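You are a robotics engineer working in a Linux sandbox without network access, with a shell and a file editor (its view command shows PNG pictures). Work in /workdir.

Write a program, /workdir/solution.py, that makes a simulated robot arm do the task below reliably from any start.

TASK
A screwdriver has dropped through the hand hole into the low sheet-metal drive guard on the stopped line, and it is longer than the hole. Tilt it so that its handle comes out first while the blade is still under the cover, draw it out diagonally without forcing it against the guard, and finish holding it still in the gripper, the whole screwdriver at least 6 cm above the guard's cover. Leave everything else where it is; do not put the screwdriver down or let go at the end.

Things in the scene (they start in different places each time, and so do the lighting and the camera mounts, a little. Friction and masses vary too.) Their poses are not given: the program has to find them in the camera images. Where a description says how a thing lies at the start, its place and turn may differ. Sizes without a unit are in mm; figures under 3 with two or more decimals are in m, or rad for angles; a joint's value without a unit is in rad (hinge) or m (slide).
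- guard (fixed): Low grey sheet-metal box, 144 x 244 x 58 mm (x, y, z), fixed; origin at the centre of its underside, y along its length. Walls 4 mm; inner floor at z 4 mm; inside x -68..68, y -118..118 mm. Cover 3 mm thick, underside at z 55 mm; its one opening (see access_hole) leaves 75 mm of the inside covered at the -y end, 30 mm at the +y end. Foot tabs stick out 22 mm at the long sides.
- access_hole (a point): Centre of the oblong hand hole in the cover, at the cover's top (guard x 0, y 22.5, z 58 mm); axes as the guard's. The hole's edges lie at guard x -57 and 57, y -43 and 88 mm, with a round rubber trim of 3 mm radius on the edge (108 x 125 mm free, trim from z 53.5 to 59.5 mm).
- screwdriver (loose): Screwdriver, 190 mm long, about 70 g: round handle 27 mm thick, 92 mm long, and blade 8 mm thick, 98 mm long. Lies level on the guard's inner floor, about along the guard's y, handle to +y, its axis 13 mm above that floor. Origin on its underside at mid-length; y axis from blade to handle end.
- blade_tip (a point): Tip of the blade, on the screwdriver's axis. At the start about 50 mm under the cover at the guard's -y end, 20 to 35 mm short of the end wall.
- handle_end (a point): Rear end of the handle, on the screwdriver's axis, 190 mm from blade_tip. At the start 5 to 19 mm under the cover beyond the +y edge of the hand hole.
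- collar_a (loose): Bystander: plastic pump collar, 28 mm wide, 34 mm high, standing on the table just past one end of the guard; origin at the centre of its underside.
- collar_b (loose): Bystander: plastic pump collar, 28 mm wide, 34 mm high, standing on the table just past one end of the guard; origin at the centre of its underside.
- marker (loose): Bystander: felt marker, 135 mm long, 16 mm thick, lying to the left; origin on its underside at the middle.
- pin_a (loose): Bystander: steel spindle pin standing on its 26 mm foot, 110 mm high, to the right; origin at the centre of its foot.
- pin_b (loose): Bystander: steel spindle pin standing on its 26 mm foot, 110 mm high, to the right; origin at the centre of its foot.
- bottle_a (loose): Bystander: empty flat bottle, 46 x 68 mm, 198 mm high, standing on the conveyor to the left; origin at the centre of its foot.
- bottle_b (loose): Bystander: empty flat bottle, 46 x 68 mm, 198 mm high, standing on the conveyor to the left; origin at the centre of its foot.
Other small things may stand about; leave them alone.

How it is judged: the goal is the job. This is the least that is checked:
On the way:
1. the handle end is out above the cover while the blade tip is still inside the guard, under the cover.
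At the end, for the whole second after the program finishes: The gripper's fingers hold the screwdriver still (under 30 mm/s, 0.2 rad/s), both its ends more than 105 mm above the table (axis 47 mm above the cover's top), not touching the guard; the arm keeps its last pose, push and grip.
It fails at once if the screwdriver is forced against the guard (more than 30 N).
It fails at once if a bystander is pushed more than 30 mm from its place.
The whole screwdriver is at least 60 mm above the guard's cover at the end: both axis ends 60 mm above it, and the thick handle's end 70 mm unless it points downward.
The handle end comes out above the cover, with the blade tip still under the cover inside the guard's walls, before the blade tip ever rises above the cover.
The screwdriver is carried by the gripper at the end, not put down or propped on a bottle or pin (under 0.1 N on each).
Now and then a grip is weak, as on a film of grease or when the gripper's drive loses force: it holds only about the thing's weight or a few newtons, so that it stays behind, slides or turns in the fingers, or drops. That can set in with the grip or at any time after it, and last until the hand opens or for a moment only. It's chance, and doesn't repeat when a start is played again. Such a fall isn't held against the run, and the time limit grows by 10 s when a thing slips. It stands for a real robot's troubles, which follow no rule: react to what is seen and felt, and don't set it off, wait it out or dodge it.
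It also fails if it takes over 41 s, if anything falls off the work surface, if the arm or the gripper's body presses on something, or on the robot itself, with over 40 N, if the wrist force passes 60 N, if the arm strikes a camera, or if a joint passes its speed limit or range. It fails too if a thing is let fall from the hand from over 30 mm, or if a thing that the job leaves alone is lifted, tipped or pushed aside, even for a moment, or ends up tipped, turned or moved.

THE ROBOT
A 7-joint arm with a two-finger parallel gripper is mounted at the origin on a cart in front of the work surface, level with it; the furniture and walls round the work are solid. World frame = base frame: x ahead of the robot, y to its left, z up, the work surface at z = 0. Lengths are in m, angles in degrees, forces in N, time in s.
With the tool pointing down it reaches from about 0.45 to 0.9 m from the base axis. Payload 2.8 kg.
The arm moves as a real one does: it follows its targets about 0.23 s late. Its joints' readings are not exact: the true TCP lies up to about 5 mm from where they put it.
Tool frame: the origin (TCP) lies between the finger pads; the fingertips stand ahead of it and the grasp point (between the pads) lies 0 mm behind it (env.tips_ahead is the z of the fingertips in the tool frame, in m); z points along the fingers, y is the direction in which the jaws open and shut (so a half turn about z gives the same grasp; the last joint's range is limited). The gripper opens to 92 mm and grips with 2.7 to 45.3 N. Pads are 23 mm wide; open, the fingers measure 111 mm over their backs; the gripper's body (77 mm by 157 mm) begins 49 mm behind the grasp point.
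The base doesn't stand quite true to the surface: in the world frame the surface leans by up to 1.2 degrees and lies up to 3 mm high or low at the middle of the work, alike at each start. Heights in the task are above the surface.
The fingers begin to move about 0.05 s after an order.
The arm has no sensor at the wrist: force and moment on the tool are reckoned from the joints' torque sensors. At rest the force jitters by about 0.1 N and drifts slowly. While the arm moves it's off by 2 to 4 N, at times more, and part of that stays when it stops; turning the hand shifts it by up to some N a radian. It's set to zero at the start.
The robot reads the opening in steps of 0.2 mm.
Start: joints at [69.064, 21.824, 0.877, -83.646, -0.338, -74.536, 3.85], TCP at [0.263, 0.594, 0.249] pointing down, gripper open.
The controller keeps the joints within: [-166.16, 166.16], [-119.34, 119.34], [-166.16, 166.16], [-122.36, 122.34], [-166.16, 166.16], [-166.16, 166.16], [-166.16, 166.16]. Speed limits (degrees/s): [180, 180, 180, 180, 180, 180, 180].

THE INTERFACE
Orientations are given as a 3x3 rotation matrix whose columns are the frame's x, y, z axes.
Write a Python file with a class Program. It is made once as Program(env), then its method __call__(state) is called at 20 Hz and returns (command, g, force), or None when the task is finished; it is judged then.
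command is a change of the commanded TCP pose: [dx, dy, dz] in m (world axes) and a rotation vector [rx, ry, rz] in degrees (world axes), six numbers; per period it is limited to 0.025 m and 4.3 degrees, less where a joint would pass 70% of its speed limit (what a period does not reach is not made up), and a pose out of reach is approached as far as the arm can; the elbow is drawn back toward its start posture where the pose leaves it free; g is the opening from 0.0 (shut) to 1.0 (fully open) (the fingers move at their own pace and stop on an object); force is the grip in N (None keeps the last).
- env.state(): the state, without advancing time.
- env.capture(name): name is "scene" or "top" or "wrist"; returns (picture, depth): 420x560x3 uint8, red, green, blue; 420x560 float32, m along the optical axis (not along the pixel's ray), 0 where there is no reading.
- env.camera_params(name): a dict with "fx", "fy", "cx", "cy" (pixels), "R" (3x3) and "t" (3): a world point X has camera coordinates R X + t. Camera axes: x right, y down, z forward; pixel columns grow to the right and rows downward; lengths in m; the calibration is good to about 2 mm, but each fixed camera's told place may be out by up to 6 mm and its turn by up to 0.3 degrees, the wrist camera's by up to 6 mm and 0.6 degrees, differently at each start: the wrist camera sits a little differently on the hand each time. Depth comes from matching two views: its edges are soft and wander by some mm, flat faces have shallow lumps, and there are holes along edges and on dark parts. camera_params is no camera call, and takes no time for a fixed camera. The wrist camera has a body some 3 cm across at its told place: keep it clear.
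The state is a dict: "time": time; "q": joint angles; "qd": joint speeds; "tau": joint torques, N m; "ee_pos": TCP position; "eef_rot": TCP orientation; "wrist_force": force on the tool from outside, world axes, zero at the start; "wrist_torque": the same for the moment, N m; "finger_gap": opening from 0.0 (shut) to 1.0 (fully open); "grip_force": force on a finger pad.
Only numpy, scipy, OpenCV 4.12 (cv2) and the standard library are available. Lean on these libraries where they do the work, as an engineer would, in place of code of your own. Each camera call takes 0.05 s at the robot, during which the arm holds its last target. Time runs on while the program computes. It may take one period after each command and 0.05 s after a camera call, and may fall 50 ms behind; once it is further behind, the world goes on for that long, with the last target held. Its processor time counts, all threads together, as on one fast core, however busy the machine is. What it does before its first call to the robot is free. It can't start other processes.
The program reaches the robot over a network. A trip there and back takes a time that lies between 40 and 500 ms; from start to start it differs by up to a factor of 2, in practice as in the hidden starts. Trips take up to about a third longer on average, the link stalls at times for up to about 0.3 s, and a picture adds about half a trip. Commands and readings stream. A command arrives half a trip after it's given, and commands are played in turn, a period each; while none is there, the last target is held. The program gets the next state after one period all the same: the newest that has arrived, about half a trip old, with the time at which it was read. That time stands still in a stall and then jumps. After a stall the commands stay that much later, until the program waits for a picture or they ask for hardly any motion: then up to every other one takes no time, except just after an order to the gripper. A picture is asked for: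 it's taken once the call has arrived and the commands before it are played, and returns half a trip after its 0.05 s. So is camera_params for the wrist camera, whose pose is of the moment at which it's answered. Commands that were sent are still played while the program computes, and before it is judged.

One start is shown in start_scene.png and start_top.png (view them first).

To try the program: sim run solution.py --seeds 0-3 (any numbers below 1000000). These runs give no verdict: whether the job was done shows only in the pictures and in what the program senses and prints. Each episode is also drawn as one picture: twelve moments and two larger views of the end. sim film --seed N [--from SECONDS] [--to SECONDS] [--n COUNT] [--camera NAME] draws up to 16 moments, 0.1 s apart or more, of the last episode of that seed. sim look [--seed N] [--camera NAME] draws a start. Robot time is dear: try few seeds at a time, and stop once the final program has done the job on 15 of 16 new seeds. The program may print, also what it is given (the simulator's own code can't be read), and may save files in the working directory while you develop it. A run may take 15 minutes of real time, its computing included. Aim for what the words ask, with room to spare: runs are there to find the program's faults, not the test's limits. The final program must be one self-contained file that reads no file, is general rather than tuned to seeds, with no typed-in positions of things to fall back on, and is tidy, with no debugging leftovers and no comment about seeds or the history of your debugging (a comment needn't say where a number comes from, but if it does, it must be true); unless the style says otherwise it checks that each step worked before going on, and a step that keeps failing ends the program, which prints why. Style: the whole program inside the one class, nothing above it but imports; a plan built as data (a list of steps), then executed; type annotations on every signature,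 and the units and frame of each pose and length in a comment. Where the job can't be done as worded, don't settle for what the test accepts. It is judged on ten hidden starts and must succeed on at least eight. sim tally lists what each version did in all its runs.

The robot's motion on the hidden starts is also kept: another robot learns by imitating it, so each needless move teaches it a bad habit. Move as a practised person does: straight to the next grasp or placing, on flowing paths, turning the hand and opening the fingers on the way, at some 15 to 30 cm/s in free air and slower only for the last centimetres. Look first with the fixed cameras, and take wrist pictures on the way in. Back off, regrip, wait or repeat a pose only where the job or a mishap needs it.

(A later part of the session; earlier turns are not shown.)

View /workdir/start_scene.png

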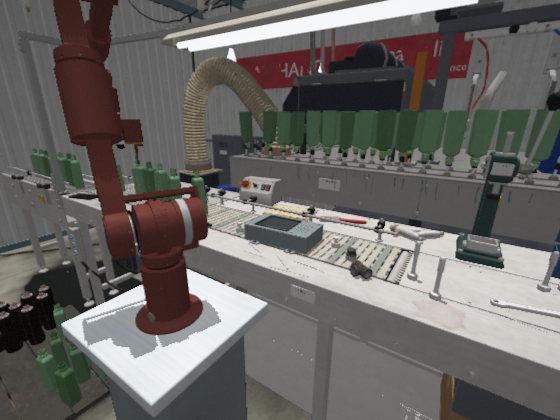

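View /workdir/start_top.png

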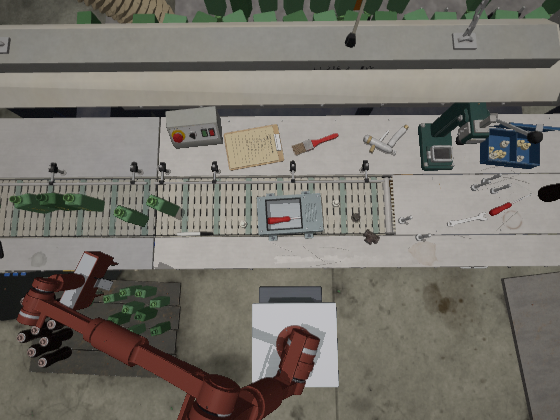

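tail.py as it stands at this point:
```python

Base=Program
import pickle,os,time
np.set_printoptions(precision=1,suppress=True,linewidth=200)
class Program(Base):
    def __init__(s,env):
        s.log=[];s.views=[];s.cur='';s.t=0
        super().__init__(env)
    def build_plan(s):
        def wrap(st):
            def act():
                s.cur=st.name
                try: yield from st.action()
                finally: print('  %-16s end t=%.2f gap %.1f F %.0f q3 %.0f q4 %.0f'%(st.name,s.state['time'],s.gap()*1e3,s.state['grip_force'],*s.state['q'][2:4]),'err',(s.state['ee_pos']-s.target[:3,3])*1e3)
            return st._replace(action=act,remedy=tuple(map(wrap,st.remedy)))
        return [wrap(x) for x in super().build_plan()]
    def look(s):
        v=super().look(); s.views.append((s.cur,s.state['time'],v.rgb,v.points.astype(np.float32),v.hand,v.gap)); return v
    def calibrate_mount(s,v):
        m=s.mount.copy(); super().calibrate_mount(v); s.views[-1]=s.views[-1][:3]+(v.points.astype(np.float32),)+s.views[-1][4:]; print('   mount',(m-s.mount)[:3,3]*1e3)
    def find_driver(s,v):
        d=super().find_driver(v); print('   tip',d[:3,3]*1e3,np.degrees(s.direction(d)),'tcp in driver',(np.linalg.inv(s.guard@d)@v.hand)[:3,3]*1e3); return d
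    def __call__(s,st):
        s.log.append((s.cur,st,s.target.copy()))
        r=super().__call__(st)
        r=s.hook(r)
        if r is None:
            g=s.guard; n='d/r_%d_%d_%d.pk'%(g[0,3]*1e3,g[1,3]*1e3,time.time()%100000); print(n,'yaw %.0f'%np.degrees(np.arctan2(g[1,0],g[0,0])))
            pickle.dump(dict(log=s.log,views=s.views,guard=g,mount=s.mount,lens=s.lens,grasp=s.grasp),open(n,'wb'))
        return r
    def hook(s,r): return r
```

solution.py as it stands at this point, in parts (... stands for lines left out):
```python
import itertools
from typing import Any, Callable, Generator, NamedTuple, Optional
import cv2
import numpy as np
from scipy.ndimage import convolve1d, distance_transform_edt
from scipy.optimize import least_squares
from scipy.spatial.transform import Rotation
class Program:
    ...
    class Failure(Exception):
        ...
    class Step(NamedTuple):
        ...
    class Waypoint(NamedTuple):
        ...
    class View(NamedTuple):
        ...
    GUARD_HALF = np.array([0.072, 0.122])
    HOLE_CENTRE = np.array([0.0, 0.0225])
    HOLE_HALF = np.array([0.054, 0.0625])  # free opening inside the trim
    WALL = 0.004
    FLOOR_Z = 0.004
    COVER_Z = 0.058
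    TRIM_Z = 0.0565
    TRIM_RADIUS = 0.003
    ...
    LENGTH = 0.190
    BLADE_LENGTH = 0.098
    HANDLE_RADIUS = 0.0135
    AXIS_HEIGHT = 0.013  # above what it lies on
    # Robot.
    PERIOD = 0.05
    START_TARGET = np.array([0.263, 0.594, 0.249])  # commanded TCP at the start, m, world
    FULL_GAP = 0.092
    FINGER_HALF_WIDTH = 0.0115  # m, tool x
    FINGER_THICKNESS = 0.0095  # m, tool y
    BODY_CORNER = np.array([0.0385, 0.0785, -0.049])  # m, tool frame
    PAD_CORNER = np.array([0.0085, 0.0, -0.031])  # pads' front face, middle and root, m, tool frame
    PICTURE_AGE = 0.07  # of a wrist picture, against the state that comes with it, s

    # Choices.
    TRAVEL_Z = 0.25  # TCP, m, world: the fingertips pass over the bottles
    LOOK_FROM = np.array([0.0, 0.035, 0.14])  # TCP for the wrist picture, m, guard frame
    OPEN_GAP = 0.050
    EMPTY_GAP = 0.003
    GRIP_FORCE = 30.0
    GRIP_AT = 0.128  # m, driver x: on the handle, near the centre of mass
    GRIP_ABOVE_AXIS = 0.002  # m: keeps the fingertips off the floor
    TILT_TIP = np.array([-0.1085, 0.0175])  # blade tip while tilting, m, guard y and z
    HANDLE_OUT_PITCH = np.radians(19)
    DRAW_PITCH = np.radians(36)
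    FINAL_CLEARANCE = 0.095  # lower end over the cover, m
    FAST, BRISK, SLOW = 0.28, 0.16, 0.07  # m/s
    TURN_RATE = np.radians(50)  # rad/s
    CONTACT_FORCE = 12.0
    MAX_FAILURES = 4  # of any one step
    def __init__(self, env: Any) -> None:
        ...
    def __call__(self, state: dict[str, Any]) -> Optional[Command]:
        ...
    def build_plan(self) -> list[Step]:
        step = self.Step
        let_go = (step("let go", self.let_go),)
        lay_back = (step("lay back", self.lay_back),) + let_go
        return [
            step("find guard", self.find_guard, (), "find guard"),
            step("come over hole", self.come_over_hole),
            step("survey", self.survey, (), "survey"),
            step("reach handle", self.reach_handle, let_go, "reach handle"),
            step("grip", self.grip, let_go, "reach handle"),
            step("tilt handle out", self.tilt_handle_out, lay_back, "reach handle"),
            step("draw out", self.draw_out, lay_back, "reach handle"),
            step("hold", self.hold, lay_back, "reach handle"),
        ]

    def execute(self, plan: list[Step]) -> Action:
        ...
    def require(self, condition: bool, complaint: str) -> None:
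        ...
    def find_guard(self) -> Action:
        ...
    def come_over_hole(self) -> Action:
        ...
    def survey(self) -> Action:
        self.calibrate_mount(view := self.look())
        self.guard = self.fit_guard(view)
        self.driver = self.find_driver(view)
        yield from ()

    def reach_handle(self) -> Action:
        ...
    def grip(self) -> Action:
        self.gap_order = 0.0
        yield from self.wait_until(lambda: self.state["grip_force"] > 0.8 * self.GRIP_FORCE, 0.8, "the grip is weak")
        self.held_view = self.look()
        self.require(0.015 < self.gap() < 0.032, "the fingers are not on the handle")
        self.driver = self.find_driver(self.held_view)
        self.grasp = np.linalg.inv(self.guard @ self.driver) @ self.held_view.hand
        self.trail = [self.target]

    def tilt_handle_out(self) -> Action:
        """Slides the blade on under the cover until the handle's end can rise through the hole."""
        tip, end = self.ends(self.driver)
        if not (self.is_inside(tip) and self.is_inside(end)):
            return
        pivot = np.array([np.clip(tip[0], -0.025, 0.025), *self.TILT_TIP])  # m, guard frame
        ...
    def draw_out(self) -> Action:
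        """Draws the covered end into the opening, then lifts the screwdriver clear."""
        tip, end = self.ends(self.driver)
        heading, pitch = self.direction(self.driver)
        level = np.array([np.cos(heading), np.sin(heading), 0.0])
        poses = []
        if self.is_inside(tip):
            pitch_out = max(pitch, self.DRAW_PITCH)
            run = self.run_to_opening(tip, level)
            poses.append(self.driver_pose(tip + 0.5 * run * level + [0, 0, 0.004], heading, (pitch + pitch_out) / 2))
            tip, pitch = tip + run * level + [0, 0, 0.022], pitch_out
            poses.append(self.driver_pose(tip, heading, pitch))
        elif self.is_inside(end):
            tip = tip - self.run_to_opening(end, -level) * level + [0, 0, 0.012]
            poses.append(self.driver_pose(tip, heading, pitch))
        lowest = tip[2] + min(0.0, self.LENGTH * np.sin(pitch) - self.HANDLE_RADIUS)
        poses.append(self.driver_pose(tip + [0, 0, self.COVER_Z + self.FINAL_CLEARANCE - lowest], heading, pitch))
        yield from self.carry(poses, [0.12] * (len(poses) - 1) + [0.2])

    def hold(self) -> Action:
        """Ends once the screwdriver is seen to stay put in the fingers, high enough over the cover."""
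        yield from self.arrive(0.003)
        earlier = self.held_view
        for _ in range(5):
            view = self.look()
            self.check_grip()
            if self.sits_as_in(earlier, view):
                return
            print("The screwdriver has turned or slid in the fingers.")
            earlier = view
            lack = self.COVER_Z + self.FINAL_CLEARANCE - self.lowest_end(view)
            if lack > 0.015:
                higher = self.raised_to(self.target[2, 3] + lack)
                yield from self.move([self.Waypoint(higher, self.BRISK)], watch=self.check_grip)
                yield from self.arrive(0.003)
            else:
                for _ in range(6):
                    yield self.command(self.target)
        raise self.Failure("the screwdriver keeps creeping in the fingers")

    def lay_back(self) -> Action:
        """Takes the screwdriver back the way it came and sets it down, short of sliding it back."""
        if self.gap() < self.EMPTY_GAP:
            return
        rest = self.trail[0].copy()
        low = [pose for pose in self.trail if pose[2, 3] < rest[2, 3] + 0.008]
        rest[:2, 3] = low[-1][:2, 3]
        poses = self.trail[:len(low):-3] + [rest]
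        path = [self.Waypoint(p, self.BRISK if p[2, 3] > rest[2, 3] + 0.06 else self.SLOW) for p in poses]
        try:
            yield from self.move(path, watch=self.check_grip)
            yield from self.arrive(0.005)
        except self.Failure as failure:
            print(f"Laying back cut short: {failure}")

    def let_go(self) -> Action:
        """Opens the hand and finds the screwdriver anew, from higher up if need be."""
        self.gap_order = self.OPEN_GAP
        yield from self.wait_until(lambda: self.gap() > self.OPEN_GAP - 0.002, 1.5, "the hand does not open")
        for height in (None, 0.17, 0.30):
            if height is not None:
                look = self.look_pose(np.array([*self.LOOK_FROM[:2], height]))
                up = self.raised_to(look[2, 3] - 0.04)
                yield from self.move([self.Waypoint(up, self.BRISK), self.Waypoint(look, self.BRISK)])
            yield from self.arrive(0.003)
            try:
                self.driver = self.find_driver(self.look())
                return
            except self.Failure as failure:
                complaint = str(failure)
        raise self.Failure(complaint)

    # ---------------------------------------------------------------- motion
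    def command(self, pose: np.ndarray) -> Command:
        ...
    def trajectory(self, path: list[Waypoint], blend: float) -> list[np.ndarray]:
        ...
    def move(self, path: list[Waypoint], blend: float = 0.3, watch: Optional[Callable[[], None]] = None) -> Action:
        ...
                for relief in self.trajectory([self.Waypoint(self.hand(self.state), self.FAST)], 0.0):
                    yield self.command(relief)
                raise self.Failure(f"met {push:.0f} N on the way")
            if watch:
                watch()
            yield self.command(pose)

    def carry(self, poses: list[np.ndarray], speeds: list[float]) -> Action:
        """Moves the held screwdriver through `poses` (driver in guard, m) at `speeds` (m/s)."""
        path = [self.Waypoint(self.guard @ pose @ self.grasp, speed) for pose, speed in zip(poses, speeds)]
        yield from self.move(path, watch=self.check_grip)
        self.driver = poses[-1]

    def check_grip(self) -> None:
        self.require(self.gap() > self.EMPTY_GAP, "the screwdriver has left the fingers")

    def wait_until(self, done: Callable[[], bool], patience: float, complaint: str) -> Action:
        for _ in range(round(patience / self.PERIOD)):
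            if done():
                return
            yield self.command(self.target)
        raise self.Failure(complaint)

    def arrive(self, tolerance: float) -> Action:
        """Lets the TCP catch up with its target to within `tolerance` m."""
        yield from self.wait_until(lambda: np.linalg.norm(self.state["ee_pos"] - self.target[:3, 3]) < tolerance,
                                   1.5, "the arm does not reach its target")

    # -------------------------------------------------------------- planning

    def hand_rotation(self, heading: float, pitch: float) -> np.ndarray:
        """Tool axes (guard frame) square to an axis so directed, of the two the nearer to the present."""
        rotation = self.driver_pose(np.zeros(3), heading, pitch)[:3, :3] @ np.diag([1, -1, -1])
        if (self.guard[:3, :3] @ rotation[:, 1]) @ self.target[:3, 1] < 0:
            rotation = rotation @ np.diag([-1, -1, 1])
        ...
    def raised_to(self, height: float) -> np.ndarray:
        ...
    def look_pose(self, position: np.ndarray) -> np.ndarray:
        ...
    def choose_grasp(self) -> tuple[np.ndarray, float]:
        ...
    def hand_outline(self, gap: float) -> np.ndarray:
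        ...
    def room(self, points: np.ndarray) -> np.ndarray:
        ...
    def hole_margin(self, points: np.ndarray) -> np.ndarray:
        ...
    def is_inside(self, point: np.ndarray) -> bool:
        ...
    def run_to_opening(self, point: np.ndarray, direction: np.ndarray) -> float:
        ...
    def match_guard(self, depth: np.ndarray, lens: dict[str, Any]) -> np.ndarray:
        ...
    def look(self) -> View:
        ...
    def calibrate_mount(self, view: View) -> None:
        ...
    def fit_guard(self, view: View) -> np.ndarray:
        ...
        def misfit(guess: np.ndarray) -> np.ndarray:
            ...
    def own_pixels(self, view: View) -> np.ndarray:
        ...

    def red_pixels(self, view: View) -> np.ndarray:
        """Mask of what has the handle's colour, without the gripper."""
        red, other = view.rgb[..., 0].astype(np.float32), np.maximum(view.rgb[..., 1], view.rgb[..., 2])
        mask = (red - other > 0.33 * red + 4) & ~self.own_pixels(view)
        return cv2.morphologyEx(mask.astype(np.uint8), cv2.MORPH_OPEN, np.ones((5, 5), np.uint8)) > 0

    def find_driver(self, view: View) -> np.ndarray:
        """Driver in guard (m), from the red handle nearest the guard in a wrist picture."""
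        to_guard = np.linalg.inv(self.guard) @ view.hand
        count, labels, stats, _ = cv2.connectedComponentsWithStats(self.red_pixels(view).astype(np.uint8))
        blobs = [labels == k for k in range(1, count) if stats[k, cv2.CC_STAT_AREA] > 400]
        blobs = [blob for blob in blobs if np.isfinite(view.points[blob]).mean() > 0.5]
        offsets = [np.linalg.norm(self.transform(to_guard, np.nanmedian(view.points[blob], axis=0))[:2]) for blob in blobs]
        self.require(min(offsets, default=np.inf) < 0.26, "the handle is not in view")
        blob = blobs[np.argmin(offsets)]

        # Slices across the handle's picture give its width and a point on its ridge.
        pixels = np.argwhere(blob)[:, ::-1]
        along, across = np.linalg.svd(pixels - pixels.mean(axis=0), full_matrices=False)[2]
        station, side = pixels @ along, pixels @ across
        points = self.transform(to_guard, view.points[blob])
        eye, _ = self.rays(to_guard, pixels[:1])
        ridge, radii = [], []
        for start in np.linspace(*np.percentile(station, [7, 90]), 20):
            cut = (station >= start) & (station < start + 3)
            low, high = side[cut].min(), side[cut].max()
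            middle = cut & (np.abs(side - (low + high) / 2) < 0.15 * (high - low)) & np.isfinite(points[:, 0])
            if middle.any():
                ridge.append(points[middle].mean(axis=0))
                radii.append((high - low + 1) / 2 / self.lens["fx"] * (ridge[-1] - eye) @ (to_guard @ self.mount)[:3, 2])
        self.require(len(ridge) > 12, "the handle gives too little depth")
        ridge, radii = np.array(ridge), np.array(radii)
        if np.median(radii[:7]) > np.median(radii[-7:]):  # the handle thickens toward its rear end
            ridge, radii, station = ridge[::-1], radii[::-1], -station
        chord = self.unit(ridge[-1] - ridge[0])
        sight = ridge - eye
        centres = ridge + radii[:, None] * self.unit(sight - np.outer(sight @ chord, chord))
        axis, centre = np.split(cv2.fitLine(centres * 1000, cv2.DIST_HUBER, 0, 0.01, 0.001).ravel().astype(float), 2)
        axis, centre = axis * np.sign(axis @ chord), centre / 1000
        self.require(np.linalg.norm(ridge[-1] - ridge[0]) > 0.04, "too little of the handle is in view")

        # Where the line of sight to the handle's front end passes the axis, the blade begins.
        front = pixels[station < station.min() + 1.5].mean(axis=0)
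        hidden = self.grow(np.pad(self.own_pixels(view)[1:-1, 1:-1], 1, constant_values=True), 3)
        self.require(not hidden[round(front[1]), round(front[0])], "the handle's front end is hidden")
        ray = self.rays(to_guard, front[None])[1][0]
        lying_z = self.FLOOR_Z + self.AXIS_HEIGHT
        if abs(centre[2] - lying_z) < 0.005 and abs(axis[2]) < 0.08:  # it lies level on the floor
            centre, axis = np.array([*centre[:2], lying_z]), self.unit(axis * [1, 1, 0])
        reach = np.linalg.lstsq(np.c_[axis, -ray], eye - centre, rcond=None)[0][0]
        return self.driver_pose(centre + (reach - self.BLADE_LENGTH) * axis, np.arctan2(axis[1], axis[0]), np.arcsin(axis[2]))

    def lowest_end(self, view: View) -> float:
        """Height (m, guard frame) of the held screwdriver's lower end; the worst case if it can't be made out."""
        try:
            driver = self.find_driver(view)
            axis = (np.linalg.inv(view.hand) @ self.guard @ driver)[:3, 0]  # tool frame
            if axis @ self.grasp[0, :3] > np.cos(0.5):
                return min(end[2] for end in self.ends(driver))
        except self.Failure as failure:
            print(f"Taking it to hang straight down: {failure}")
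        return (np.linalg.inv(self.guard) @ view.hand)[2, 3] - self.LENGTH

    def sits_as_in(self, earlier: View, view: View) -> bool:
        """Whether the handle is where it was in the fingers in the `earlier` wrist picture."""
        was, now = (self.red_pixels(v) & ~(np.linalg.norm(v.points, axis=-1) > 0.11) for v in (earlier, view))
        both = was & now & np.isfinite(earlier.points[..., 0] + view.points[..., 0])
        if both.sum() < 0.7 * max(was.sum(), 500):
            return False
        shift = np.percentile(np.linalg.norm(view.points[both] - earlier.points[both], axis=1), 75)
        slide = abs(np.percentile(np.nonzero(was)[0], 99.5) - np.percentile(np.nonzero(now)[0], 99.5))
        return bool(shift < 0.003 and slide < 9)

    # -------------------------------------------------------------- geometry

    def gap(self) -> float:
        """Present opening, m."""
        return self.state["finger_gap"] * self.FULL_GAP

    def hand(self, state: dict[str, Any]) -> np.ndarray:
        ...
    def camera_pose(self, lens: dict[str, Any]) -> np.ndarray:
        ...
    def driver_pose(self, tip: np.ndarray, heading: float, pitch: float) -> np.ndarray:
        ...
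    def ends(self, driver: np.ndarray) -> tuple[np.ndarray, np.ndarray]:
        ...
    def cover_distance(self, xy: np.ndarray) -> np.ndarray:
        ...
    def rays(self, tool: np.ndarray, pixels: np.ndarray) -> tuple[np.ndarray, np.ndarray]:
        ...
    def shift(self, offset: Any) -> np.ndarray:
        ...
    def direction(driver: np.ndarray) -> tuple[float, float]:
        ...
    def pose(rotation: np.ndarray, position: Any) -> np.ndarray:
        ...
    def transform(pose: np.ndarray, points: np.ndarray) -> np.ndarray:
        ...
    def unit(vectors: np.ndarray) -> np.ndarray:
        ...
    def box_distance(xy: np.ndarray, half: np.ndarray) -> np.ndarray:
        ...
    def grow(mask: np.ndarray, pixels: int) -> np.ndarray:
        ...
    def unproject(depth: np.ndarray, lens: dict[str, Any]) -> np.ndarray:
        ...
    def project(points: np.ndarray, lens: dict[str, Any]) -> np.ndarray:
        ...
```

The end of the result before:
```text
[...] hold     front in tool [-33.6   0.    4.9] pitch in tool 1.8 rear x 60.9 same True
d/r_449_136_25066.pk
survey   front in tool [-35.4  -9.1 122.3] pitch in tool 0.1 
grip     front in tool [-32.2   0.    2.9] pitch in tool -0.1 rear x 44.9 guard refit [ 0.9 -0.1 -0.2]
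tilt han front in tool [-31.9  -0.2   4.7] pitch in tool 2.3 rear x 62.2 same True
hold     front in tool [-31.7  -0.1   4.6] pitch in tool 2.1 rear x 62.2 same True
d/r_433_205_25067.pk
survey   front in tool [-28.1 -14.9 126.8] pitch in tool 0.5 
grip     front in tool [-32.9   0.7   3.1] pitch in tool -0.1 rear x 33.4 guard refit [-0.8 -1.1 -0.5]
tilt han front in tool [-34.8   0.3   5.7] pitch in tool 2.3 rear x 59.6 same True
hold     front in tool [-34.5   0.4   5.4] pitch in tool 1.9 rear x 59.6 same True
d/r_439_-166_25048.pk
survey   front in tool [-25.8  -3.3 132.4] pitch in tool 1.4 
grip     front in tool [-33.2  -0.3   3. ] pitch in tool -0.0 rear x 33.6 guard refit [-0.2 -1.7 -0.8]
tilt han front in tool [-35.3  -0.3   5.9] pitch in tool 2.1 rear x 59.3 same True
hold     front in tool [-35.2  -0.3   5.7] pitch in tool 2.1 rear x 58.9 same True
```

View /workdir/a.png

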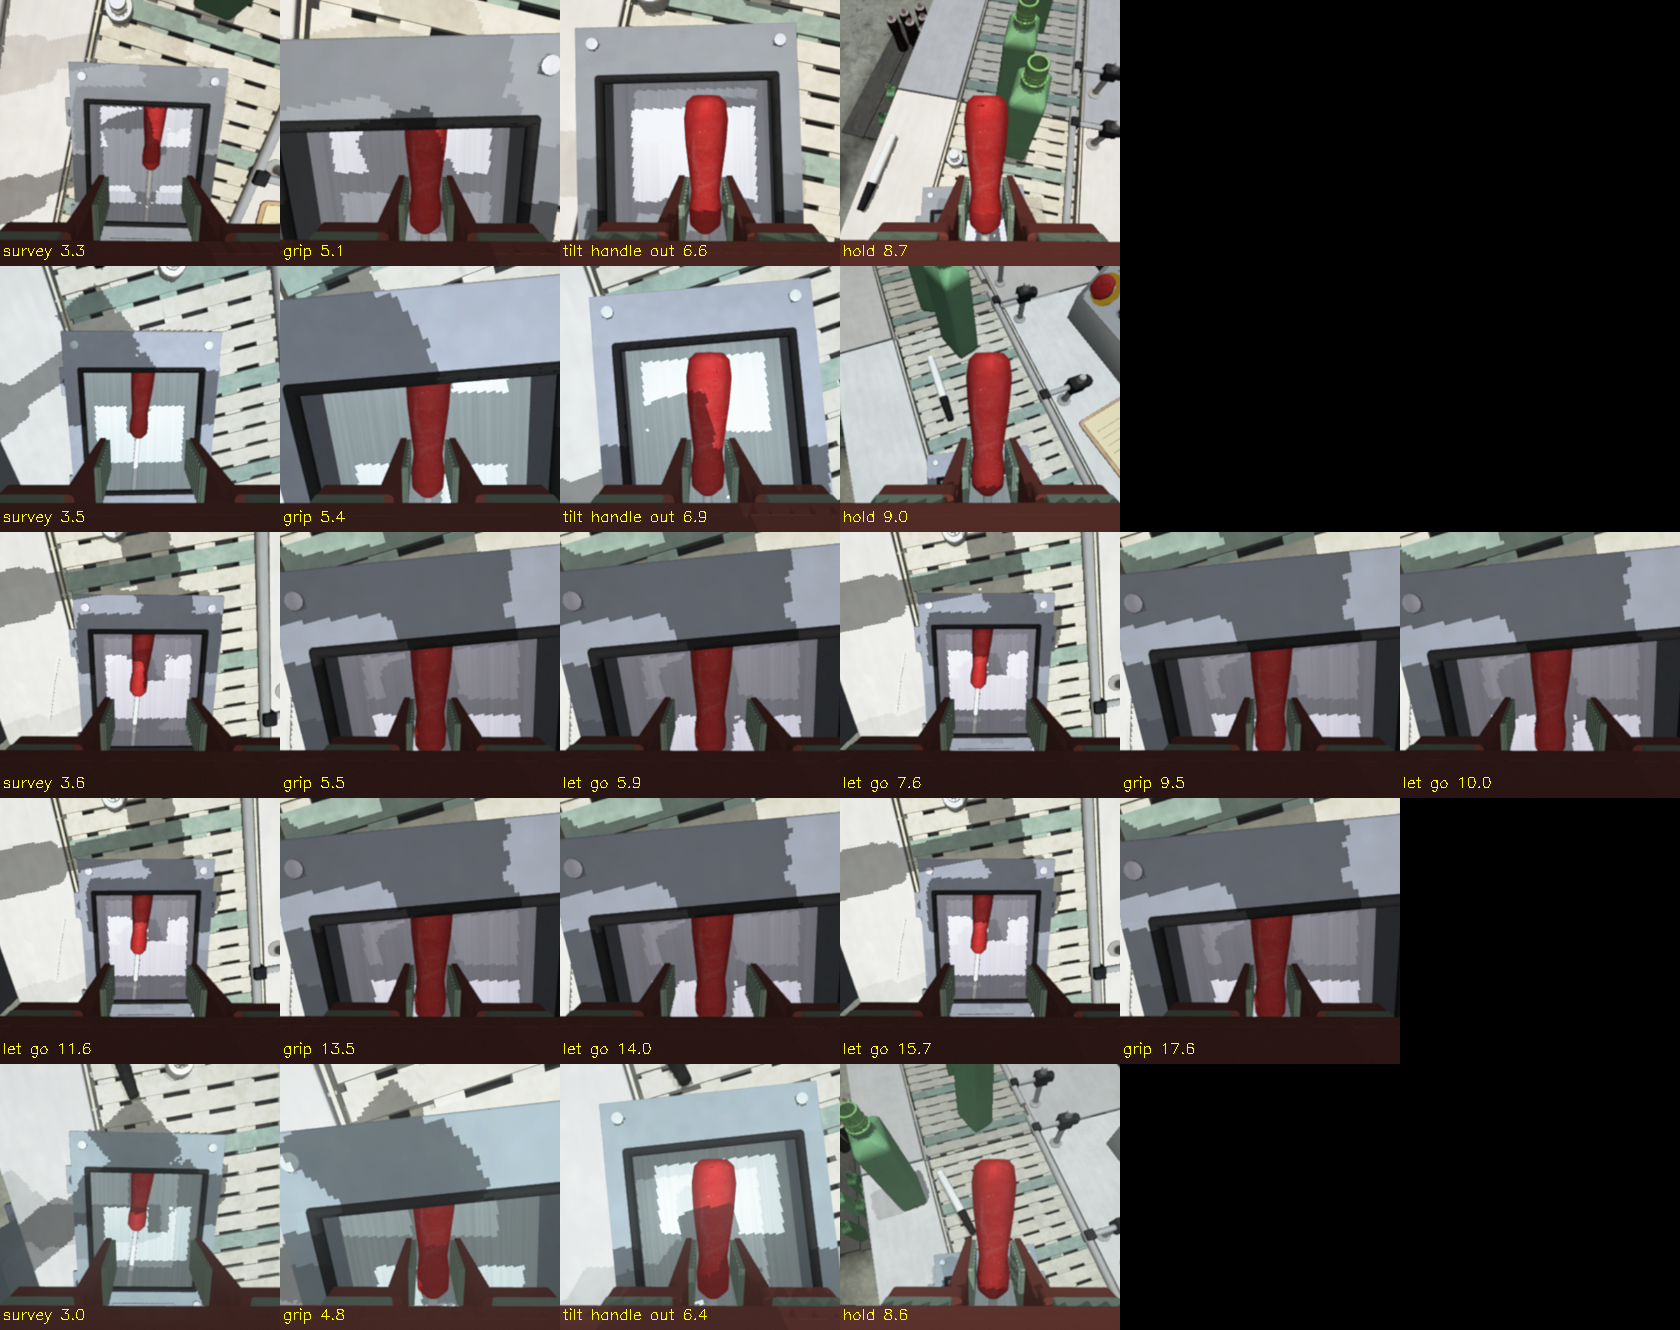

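```bash
cd /workdir; cat > e2.py <<'E'
exec(open('ed.py').read())
rp("[0.0085, 0.0, -0.031]","[0.0105, 0.0, -0.031]")
rp("GRIP_AT = 0.128  # m, driver x: on the handle, near the centre of mass","GRIP_AT = 0.124  # m, driver x: on the handle, toward the heavy steel blade")
rp('''            step("tilt handle out",''','''            step("slide blade in", self.slide_blade_in, lay_back, "reach handle"),
            step("tilt handle out",''')
rp('''        self.driver = self.find_driver(self.held_view)
''','''        self.driver = self.find_driver(self.held_view, known=self.driver)
''')
rp('''        self.held_view = self.look()
        self.require(0.015''','''        yield self.command(self.raised_to(self.state["ee_pos"][2] + 0.0005))  # don't press it onto the floor
        self.held_view = self.look()
        self.require(0.015''')
fn('tilt_handle_out','''
    def slide_blade_in(self) -> Action:
        """Slides the blade on under the cover until the handle's end lies below the opening."""
        tip, end = self.ends(self.driver)
        if not (self.is_inside(tip) and self.is_inside(end)):
            return
        pivot = np.array([np.clip(tip[0], -0.025, 0.025), *self.TILT_TIP])  # m, guard frame
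        heading = np.arccos((np.clip(end[0], -0.02, 0.02) - pivot[0]) / self.LENGTH)
        poses = [self.shift(0.15 * (pivot - tip) + [0, 0, 0.003]) @ self.driver]
        poses += [self.driver_pose(pivot, heading, share * self.HANDLE_OUT_PITCH) for share in (0.15, 0.3)]
        yield from self.carry(poses, [0.5 * self.SLOW, 0.6 * self.SLOW, 0.8 * self.SLOW], blend=0.1)
        self.check_seat()

    def tilt_handle_out(self) -> Action:
        """Raises the handle through the opening, about the blade's tip."""
        tip, end = self.ends(self.driver)
        if not (self.is_inside(tip) and self.is_inside(end)):
            return
        heading, _ = self.direction(self.driver)
        poses = [self.driver_pose(tip, heading, 0.7 * self.HANDLE_OUT_PITCH),
                 self.driver_pose(tip + [0, 0.002, 0], heading, self.HANDLE_OUT_PITCH)]
        yield from self.carry(poses, [self.SLOW, self.SLOW], blend=0.1)
        self.check_seat()
''')
rp("[0.12] * (len(poses) - 1) + [0.2])","[0.12] * (len(poses) - 1) + [0.2], blend=0.3)")
rp("speeds: list[float]) -> Action","speeds: list[float], blend: float) -> Action")
rp("self.move(path, watch=self.check_grip)\n        self.driver","self.move(path, blend, self.check_grip)\n        self.driver")
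fn('hold','''
    def hold(self) -> Action:
        """Ends once the screwdriver is seen to stay put in the fingers, high enough over the cover."""
        yield from self.arrive(0.003)
        view = self.look()
        if self.sits_as_in(self.held_view, view) and self.grip_is_firm():
            return
        for _ in range(5):
            self.check_grip()
            lack = self.COVER_Z + self.FINAL_CLEARANCE - self.lowest_end(view)
            if lack > 0.015:
                print("The screwdriver has sunk in the fingers: lifting it further.")
                higher = self.raised_to(self.target[2, 3] + lack)
                yield from self.move([self.Waypoint(higher, self.BRISK)], watch=self.check_grip)
                yield from self.arrive(0.003)
            else:
                yield from self.pause(0.3)
            earlier, view = view, self.look()
            if self.sits_as_in(earlier, view):
                return
        raise self.Failure("the screwdriver keeps creeping in the fingers")
''')
rp('''            try:
                self.driver = self.find_driver(self.look())
                return
            except self.Failure as failure:
                complaint = str(failure)
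        raise self.Failure(complaint)
''','''            try:
                yield from self.watch_until_still()
                return
            except self.Failure as failure:
                complaint = str(failure)
        raise self.Failure(complaint)

    def watch_until_still(self) -> Action:
        self.driver = self.find_driver(self.look())
        for _ in range(12):
            yield from self.pause(0.15)
            earlier, self.driver = self.driver, self.find_driver(self.look())
            if np.linalg.norm((self.driver - earlier) @ [self.GRIP_AT, 0, 0, 1]) < 0.0015:
                return
        raise self.Failure("the screwdriver does not come to rest")
''')
fn('check_grip','''
    def check_grip(self) -> None:
        self.require(self.gap() > self.EMPTY_GAP, "the screwdriver has left the fingers")

    def check_seat(self) -> None:
        """Looks whether the handle still sits in the fingers as it did, and feels whether it is held firmly."""
        view = self.look()
        self.require(self.sits_as_in(self.held_view, view), "the screwdriver has slipped in the fingers")
        self.require(self.grip_is_firm(), "the grip has gone weak")

    def grip_is_firm(self) -> bool:
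        return self.state["grip_force"] > 0.5 * self.GRIP_FORCE

    def pause(self, duration: float) -> Action:
        for _ in range(round(duration / self.PERIOD)):
            yield self.command(self.target)
''')
rp('''    def find_driver(self, view: View) -> np.ndarray:
        """Driver in guard (m), from the red handle nearest the guard in a wrist picture."""''',
'''    def find_driver(self, view: View, known: Optional[np.ndarray] = None) -> np.ndarray:
        """Driver in guard (m), from the red handle nearest the guard in a wrist picture.

        Should the handle's front end be hidden, the place along the axis is that of the `known` pose.
        """''')
a=s.index("        if np.median(radii[:7])"); b=s.index("    def lowest_end")
s=s[:a]+'''        self.require(np.linalg.norm(ridge[-1] - ridge[0]) > 0.04, "too little of the handle is in view")
        chord = self.unit(ridge[-1] - ridge[0])
        sight = ridge - eye
        centres = ridge + radii[:, None] * self.unit(sight - np.outer(sight @ chord, chord))
        axis, centre = np.split(cv2.fitLine(centres * 1000, cv2.DIST_HUBER, 0, 0.01, 0.001).ravel().astype(float), 2)
        centre = centre / 1000

        lying_z = self.FLOOR_Z + self.AXIS_HEIGHT
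        if self.is_inside(centre) and abs(centre[2] - lying_z) < 0.005 and abs(axis[2]) < 0.08:
            # Level on the floor, where it has no room to turn round.
            centre, axis = np.array([*centre[:2], lying_z]), self.unit(axis * [1, 1, 0]) * np.sign(axis[1])
        elif (axis @ chord > 0) != (np.median(radii[-7:]) > np.median(radii[:7])):
            axis = -axis  # the handle thickens toward its rear end

        # Where the line of sight to the handle's front end passes the axis, the blade begins.
        station = station * np.sign(axis @ chord)
        front = pixels[station < station.min() + 1.5].mean(axis=0)
        hidden = self.grow(np.pad(self.own_pixels(view)[1:-1, 1:-1], 1, constant_values=True), 3)
        if hidden[round(front[1]), round(front[0])]:
            self.require(known is not None, "the handle's front end is hidden")
            reach = (self.transform(known, np.array([self.BLADE_LENGTH, 0, 0])) - centre) @ axis
        else:
            ray = self.rays(to_guard, front[None])[1][0]
            reach = np.linalg.lstsq(np.c_[axis, -ray], eye - centre, rcond=None)[0][0]
        tip = centre + (reach - self.BLADE_LENGTH) * axis
        return self.driver_pose(tip, np.arctan2(axis[1], axis[0]), np.arcsin(axis[2]))

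'''+s[b:]
rp("            driver = self.find_driver(view)\n            axis","            driver = self.find_driver(view, known=np.linalg.inv(self.guard) @ view.hand @ np.linalg.inv(self.grasp))\n            axis")
a=s.index("    def sits_as_in"); b=s.index("    # -------------------------------------------------------------- geometry")
s=s[:a]+'''    def sits_as_in(self, earlier: View, view: View) -> bool:
        """Whether the handle is where it was in the fingers in the `earlier` wrist picture."""
        was, now = (self.red_pixels(v) & (np.linalg.norm(v.points, axis=-1) < 0.11) for v in (earlier, view))
        both = was & now
        if both.sum() < 0.7 * max(was.sum(), 500) or view.gap < self.EMPTY_GAP:
            return False
        sunk = np.percentile(np.linalg.norm(view.points[both] - earlier.points[both], axis=1), 75)  # m
        slid = abs(np.percentile(np.nonzero(was)[0], 99.5) - np.percentile(np.nonzero(now)[0], 99.5))  # pixel rows
        return bool(sunk < 0.003 and slid < 7)

'''+s[b:]
open('solution.py','w').write(s)
E
python3 e2.py; sed -i 's/def find_driver(s,v):/def find_driver(s,v,known=None):/; s/super().find_driver(v)/super().find_driver(v,known)/' tail.py
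cat > drop.py <<'E'
    def hook(s,r):
        # forced drop once the commanded TCP passes a height that depends on the start
        if r is None or s.cur not in('draw out','hold','tilt handle out'): return r
        T={-78:.085,22:.11,-35:.15,161:.2,251:.05,-166:.225,-97:.07,35:.13,136:.175,205:.098}
        z=T[min(T,key=lambda k:abs(k-s.guard[1,3]*1e3))]
        if s.t==0 and s.target[2,3]>z: s.t=1; print('   DROP at',z,s.state['time'])
        if 0<s.t<9:
            s.t+=1
            if s.t>3: return r[0],.032/.092,r[2]
        return r
E
rm d/r_*; cat solution.py tail.py drop.py > dev.py; sim run dev.py --seeds 4-9 | tee o.txt | grep -v -E "find guard|come over|survey|drawn|mount"
```

```text
seed 4: ran (16.87 s, 0.07 s of it while the program computed)
  peaks (forces smoothed over 0.04 s; joint_speed as a share of its limit): {'wrist_N': 2.48, 'joint_speed': 0.33}
  printed:
       tip [ -4.2 -90.3  17. ] [86.2  0. ] tcp in driver [129.7   9.7 122.8]
      reach handle     end t=5.78 gap 50.0 F 0 q3 -25 q4 -118 err [0.3 0.3 4.2]
       tip [ -4.2 -90.3  17. ] [86.1  0. ] tcp in driver [124.5   0.    3. ]
      grip             end t=6.30 gap 22.6 F 30 q3 -25 q4 -118 err [ 0.5  0.3 -0.5]
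      slide blade in   end t=7.17 gap 22.6 F 30 q3 -24 q4 -119 err [-0.   1.2 -2.9]
      tilt handle out  end t=7.89 gap 22.6 F 30 q3 -21 q4 -119 err [-0.3 -1.4 -5.4]
       DROP at 0.085 8.3917
      draw out         end t=9.14 gap 1.6 F 0 q3 -17 q4 -117 err [ -1.9  -1.4 -56.7]
    'draw out' failed: the screwdriver has left the fingers
      lay back         end t=9.14 gap 1.6 F 0 q3 -17 q4 -117 err [ -1.9  -1.4 -56.7]
       tip [ -4.  -68.6   8.9] [85.6 22.4] tcp in driver [158.8   4.1 111. ]
       tip [ -4.1 -69.    7.2] [85.5 22.8] tcp in driver [160.    3.7 110.5]
      let go           end t=11.63 gap 50.0 F 0 q3 -15 q4 -113 err [0.4 0.3 0.9]
      reach handle     end t=13.07 gap 50.0 F 0 q3 -15 q4 -120 err [-0.3 -1.3  4.2]
       tip [ -4.7 -68.2   5.4] [85.1 23.3] tcp in driver [124.4  -0.1   3.7]
      grip             end t=13.61 gap 22.4 F 30 q3 -14 q4 -120 err [ 0.3 -0.  -0.6]
      slide blade in   end t=13.61 gap 22.4 F 30 q3 -14 q4 -120 err [ 0.3 -0.  -0.6]
      tilt handle out  end t=13.61 gap 22.4 F 30 q3 -14 q4 -120 err [ 0.3 -0.  -0.6]
      draw out         end t=15.06 gap 22.4 F 30 q3 -13 q4 -114 err [  0.4   1.1 -22.8]
      hold             end t=15.53 gap 22.4 F 30 q3 -13 q4 -112 err [-0.2 -0.1 -0.4]
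    Holding the screwdriver above the guard.
    d/r_437_-76_25287.pk yaw -19
seed 5: ran (15.69 s, 0.14 s of it while the program computed)
  peaks (forces smoothed over 0.04 s; joint_speed as a share of its limit): {'wrist_N': 2.87, 'joint_speed': 0.33}
  printed:
       tip [-20.  -90.5  17. ] [84.6  0. ] tcp in driver [130.8  -5.  129.8]
      reach handle     end t=4.99 gap 50.0 F 0 q3 -16 q4 -116 err [0.2 0.3 4.7]
       tip [-19.9 -90.6  17. ] [84.5  0. ] tcp in driver [124.5   0.1   3.1]
      grip             end t=5.42 gap 22.6 F 30 q3 -16 q4 -116 err [ 0.4  0.4 -0.5]
      slide blade in   end t=6.25 gap 22.6 F 30 q3 -15 q4 -117 err [-0.2  1.6 -3.3]
      tilt handle out  end t=6.91 gap 22.6 F 30 q3 -11 q4 -118 err [-0.3 -0.2 -5.9]
       DROP at 0.11 7.6583
      draw out         end t=8.35 gap 2.0 F 0 q3 -7 q4 -115 err [ -0.3   1.4 -47.7]
    'draw out' failed: the screwdriver has left the fingers
      lay back         end t=8.35 gap 2.0 F 0 q3 -7 q4 -115 err [ -0.3   1.4 -47.7]
       tip [-16.9 -44.6   8.2] [83.4 25.8] tcp in driver [144.8  -6.6 111.8]
       tip [-17.3 -44.    7.4] [83.2 26.1] tcp in driver [144.4  -7.4 111.1]
      let go           end t=10.61 gap 50.0 F 0 q3 -4 q4 -110 err [-0.2  0.6  0.6]
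      reach handle     end t=12.12 gap 50.0 F 0 q3 -3 q4 -119 err [ 0.5 -2.   3.8]
       tip [-16.8 -43.2   5.7] [83.2 26.8] tcp in driver [136.3   0.1   3. ]
      grip             end t=12.59 gap 23.3 F 30 q3 -3 q4 -119 err [ 0.4 -0.2 -0.6]
      slide blade in   end t=12.59 gap 23.3 F 30 q3 -3 q4 -119 err [ 0.4 -0.2 -0.6]
      tilt handle out  end t=12.59 gap 23.3 F 30 q3 -3 q4 -119 err [ 0.4 -0.2 -0.6]
      draw out         end t=13.89 gap 23.3 F 30 q3 -3 q4 -113 err [ -0.    1.6 -21. ]
      hold             end t=14.30 gap 23.3 F 30 q3 -3 q4 -112 err [-0.1  0.5 -0.8]
    Holding the screwdriver above the guard.
    d/r_478_23_25286.pk yaw -10
seed 6: ran (16.52 s, 0.07 s of it while the program computed)
  peaks (forces smoothed over 0.04 s; joint_speed as a share of its limit): {'wrist_N': 2.51, 'joint_speed': 0.26}
  printed:
       tip [  8.6 -88.7  17. ] [88.2  0. ] tcp in driver [124.7  11.1 125.2]
      reach handle     end t=5.53 gap 50.0 F 0 q3 -24 q4 -118 err [0.4 0.3 3.8]
       tip [  8.1 -90.3  17. ] [88.  0.] tcp in driver [126.1  -0.2   3. ]
      grip             end t=6.03 gap 22.6 F 30 q3 -24 q4 -119 err [ 0.3  0.4 -0.5]
      slide blade in   end t=6.87 gap 22.6 F 30 q3 -23 q4 -119 err [-0.4  1.5 -3.6]
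      tilt handle out  end t=7.57 gap 22.6 F 30 q3 -19 q4 -117 err [-1.7 -0.1 -5.9]
       DROP at 0.15 8.5667
      draw out         end t=9.22 gap 8.5 F 0 q3 -15 q4 -111 err [  0.8   0.8 -20.5]
      hold             end t=9.62 gap 0.4 F 0 q3 -15 q4 -110 err [-0.   0.8 -0.7]
    'hold' failed: the screwdriver has left the fingers
      lay back         end t=9.62 gap 0.4 F 0 q3 -15 q4 -110 err [-0.   0.8 -0.7]
       tip [ 49.8 348.2  10.3] [-92.2   1.3] tcp in driver [274.2 -24.2 214. ]
       tip [ 50.2 348.3  10.9] [-92.   1.] tcp in driver [273.1 -25.1 215.3]
      let go           end t=10.47 gap 50.0 F 0 q3 -14 q4 -110 err [0.9 0.2 1.3]
      reach handle     end t=12.93 gap 50.0 F 0 q3 -4 q4 -110 err [0.4 0.7 4.5]
       tip [ 48.4 346.5  10.7] [-91.3   0.6] tcp in driver [121.1   0.2   4.2]
      grip             end t=13.44 gap 22.4 F 30 q3 -4 q4 -110 err [ 0.2  1.  -0.5]
      slide blade in   end t=13.44 gap 22.4 F 30 q3 -4 q4 -110 err [ 0.2  1.  -0.5]
      tilt handle out  end t=13.44 gap 22.4 F 30 q3 -4 q4 -110 err [ 0.2  1.  -0.5]
      draw out         end t=14.54 gap 22.4 F 30 q3 -4 q4 -105 err [ -0.4   0.  -25.1]
      hold             end t=15.18 gap 22.4 F 30 q3 -4 q4 -103 err [ 0.  -0.   0.1]
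    Holding the screwdriver above the guard.
    d/r_434_-33_25287.pk yaw -6
seed 7: ran (16.16 s, 0.07 s of it while the program computed)
  peaks (forces smoothed over 0.04 s; joint_speed as a share of its limit): {'wrist_N': 12.42, 'joint_speed': 0.34}
  printed:
       tip [  1.9 -86.3  17. ] [94.  0.] tcp in driver [124.3  -8.6 123.8]
      reach handle     end t=4.77 gap 50.0 F 0 q3 -8 q4 -113 err [0.6 0.5 4.7]
       tip [  2.  -88.2  17. ] [93.9  0. ] tcp in driver [126.4  -0.1   3.2]
      grip             end t=5.25 gap 22.6 F 30 q3 -8 q4 -113 err [ 0.4  0.5 -0.5]
      slide blade in   end t=6.13 gap 22.6 F 30 q3 -8 q4 -116 err [-0.5  1.8 -3.3]
      tilt handle out  end t=6.82 gap 22.6 F 30 q3 -4 q4 -118 err [-0.2  0.5 -5.6]
       DROP at 0.2 8.0667
      draw out         end t=8.47 gap 31.8 F 0 q3 1 q4 -113 err [  0.7   1.  -19.5]
      hold             end t=8.84 gap 0.4 F 0 q3 0 q4 -111 err [-0.5  0.4 -0.9]
    'hold' failed: the screwdriver has left the fingers
      lay back         end t=8.84 gap 0.4 F 0 q3 0 q4 -111 err [-0.5  0.4 -0.9]
       tip [ 3.5 52.3 93.6] [ 94.  -26.1] tcp in driver [-34.6  12.1 135.2]
       tip [ 2.1 52.4 95.6] [ 93.5 -26.9] tcp in driver [-36.   10.9 132.9]
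      let go           end t=9.67 gap 50.0 F 0 q3 -1 q4 -111 err [0.1 0.3 0.7]
      reach handle     end t=13.07 gap 50.0 F 6 q3 -1 q4 -94 err [ 1.8 -0.4  5. ]
    'reach handle' failed: the arm does not reach its target
      let go           end t=14.57 gap 50.0 F 6 q3 -2 q4 -94 err [ 1.8 -0.4  5. ]
    Giving up, 'let go' failed: the arm does not reach its target
    d/r_468_163_25288.pk yaw -13
seed 8: ran (17.87 s, 0.12 s of it while the program computed)
  peaks (forces smoothed over 0.04 s; joint_speed as a share of its limit): {'wrist_N': 3.55, 'joint_speed': 0.32}
  printed:
       tip [  6.6 -91.7  17. ] [88.6  0. ] tcp in driver [127.5  11.7 122.4]
      reach handle     end t=4.69 gap 50.0 F 0 q3 -4 q4 -105 err [0.1 0.4 3.4]
       tip [  6.7 -93.   17. ] [88.5  0. ] tcp in driver [125.8   0.1   2.8]
      grip             end t=5.18 gap 22.9 F 15 q3 -3 q4 -105 err [ 0.3  0.4 -0.8]
      slide blade in   end t=5.98 gap 22.4 F 30 q3 -2 q4 -106 err [-0.3  1.5 -3.1]
       DROP at 0.05 6.225
      tilt handle out  end t=6.67 gap 31.8 F 0 q3 4 q4 -107 err [ 0.4  0.5 -5.3]
    'tilt handle out' failed: the screwdriver has slipped in the fingers
    Laying back cut short: the screwdriver has left the fingers
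      lay back         end t=6.96 gap 2.9 F 0 q3 5 q4 -108 err [ 1.7 -1.4  9.8]
       tip [   3.6 -103.6   17. ] [85.7  0. ] tcp in driver [117.8   4.   34.5]
       tip [  -0.2 -103.2   17. ] [86.5  0. ] tcp in driver [117.   -2.7  34.2]
       tip [   0.5 -103.3   17. ] [86.5  0. ] tcp in driver [117.   -2.3  34.2]
      let go           end t=8.16 gap 50.0 F 0 q3 3 q4 -107 err [0.1 0.2 0.5]
      reach handle     end t=9.05 gap 50.0 F 0 q3 -2 q4 -106 err [-0.2  0.3  4. ]
       tip [   0.2 -105.3   17. ] [86.2  0. ] tcp in driver [126.4  -0.    3. ]
      grip             end t=9.55 gap 22.6 F 30 q3 -3 q4 -106 err [ 0.6  0.3 -0.5]
      slide blade in   end t=10.17 gap 22.4 F 30 q3 -1 q4 -107 err [ 0.6  0.6 -2.8]
      tilt handle out  end t=10.57 gap 2.9 F 0 q3 1 q4 -107 err [ -0.8   4.9 -17.5]
    'tilt handle out' failed: the screwdriver has left the fingers
      lay back         end t=10.57 gap 2.9 F 0 q3 1 q4 -107 err [ -0.8   4.9 -17.5]
       tip [  -1.4 -104.7   17. ] [85.2  0. ] tcp in driver [118.2   0.1  40.2]
       tip [  -1. -104.   17.] [85.5  0. ] tcp in driver [117.5  -0.   40.5]
      let go           end t=11.64 gap 50.0 F 0 q3 4 q4 -108 err [-0.   0.7  0.4]
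      reach handle     end t=12.63 gap 50.0 F 0 q3 -2 q4 -106 err [-2.3 -0.   4.4]
       tip [  -0.4 -105.8   17. ] [85.7  0. ] tcp in driver [126.    0.1   3.2]
      grip             end t=13.13 gap 22.6 F 30 q3 -3 q4 -106 err [ 0.3  0.3 -0.5]
      slide blade in   end t=13.68 gap 22.6 F 30 q3 -1 q4 -107 err [ 0.4  1.2 -4.4]
      tilt handle out  end t=14.38 gap 22.6 F 30 q3 4 q4 -108 err [ 0.6 -0.  -5.4]
      draw out         end t=16.02 gap 22.6 F 30 q3 10 q4 -103 err [  0.6   1.1 -24.5]
      hold             end t=16.49 gap 22.6 F 30 q3 9 q4 -102 err [-0.   0.4 -0.6]
    Holding the screwdriver above the guard.
    d/r_499_253_25316.pk yaw 13
seed 9: ran (17.42 s, 0.07 s of it while the program computed)
  peaks (forces smoothed over 0.04 s; joint_speed as a share of its limit): {'wrist_N': 3.02, 'joint_speed': 0.59}
  printed:
       tip [ 14.3 -85.3  17. ] [95.4  0. ] tcp in driver [124.9  -2.3 131.8]
      reach handle     end t=5.70 gap 50.0 F 0 q3 -28 q4 -118 err [0.3 0.3 4.1]
       tip [ 12.4 -88.2  17. ] [94.3  0. ] tcp in driver [127.   -0.1   3. ]
      grip             end t=6.21 gap 22.9 F 30 q3 -28 q4 -118 err [ 0.3  0.3 -0.5]
      slide blade in   end t=7.17 gap 22.9 F 30 q3 -26 q4 -114 err [-0.   0.9 -1.7]
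      tilt handle out  end t=7.89 gap 22.9 F 30 q3 -22 q4 -108 err [ 0.   1.3 -5.3]
       DROP at 0.225 9.2917
      draw out         end t=9.54 gap 24.6 F 0 q3 -10 q4 -103 err [  0.2   0.8 -23.4]
       tip [ 23.1 -25.5 265.5] [ 97.  -50.9] tcp in driver [96.6 11.4 60.6]
    The screwdriver has sunk in the fingers: lifting it further.
      hold             end t=10.04 gap 1.3 F 0 q3 -8 q4 -101 err [ 0.2  0.3 -0.4]
    'hold' failed: the screwdriver has left the fingers
      lay back         end t=10.04 gap 1.3 F 0 q3 -8 q4 -101 err [ 0.2  0.3 -0.4]
       tip [23.2 86.1 75.7] [ 97.2 -20.8] tcp in driver [-58.4  24.5 144.5]
       tip [23.7 86.  73.1] [ 97.3 -19.8] tcp in driver [-55.9  25.4 147.7]
      let go           end t=10.92 gap 50.0 F 0 q3 -6 q4 -102 err [0.2 0.3 0.6]
      reach handle     end t=14.52 gap 50.0 F 0 q3 -55 q4 -122 err [  1.3 -10.4  10.5]
    'reach handle' failed: the arm does not reach its target
      let go           end t=16.02 gap 50.0 F 0 q3 -55 q4 -122 err [  1.4 -10.4  10.5]
    Giving up, 'let go' failed: the arm does not reach its target
    d/r_439_-164_25303.pk yaw 13
6 run
```

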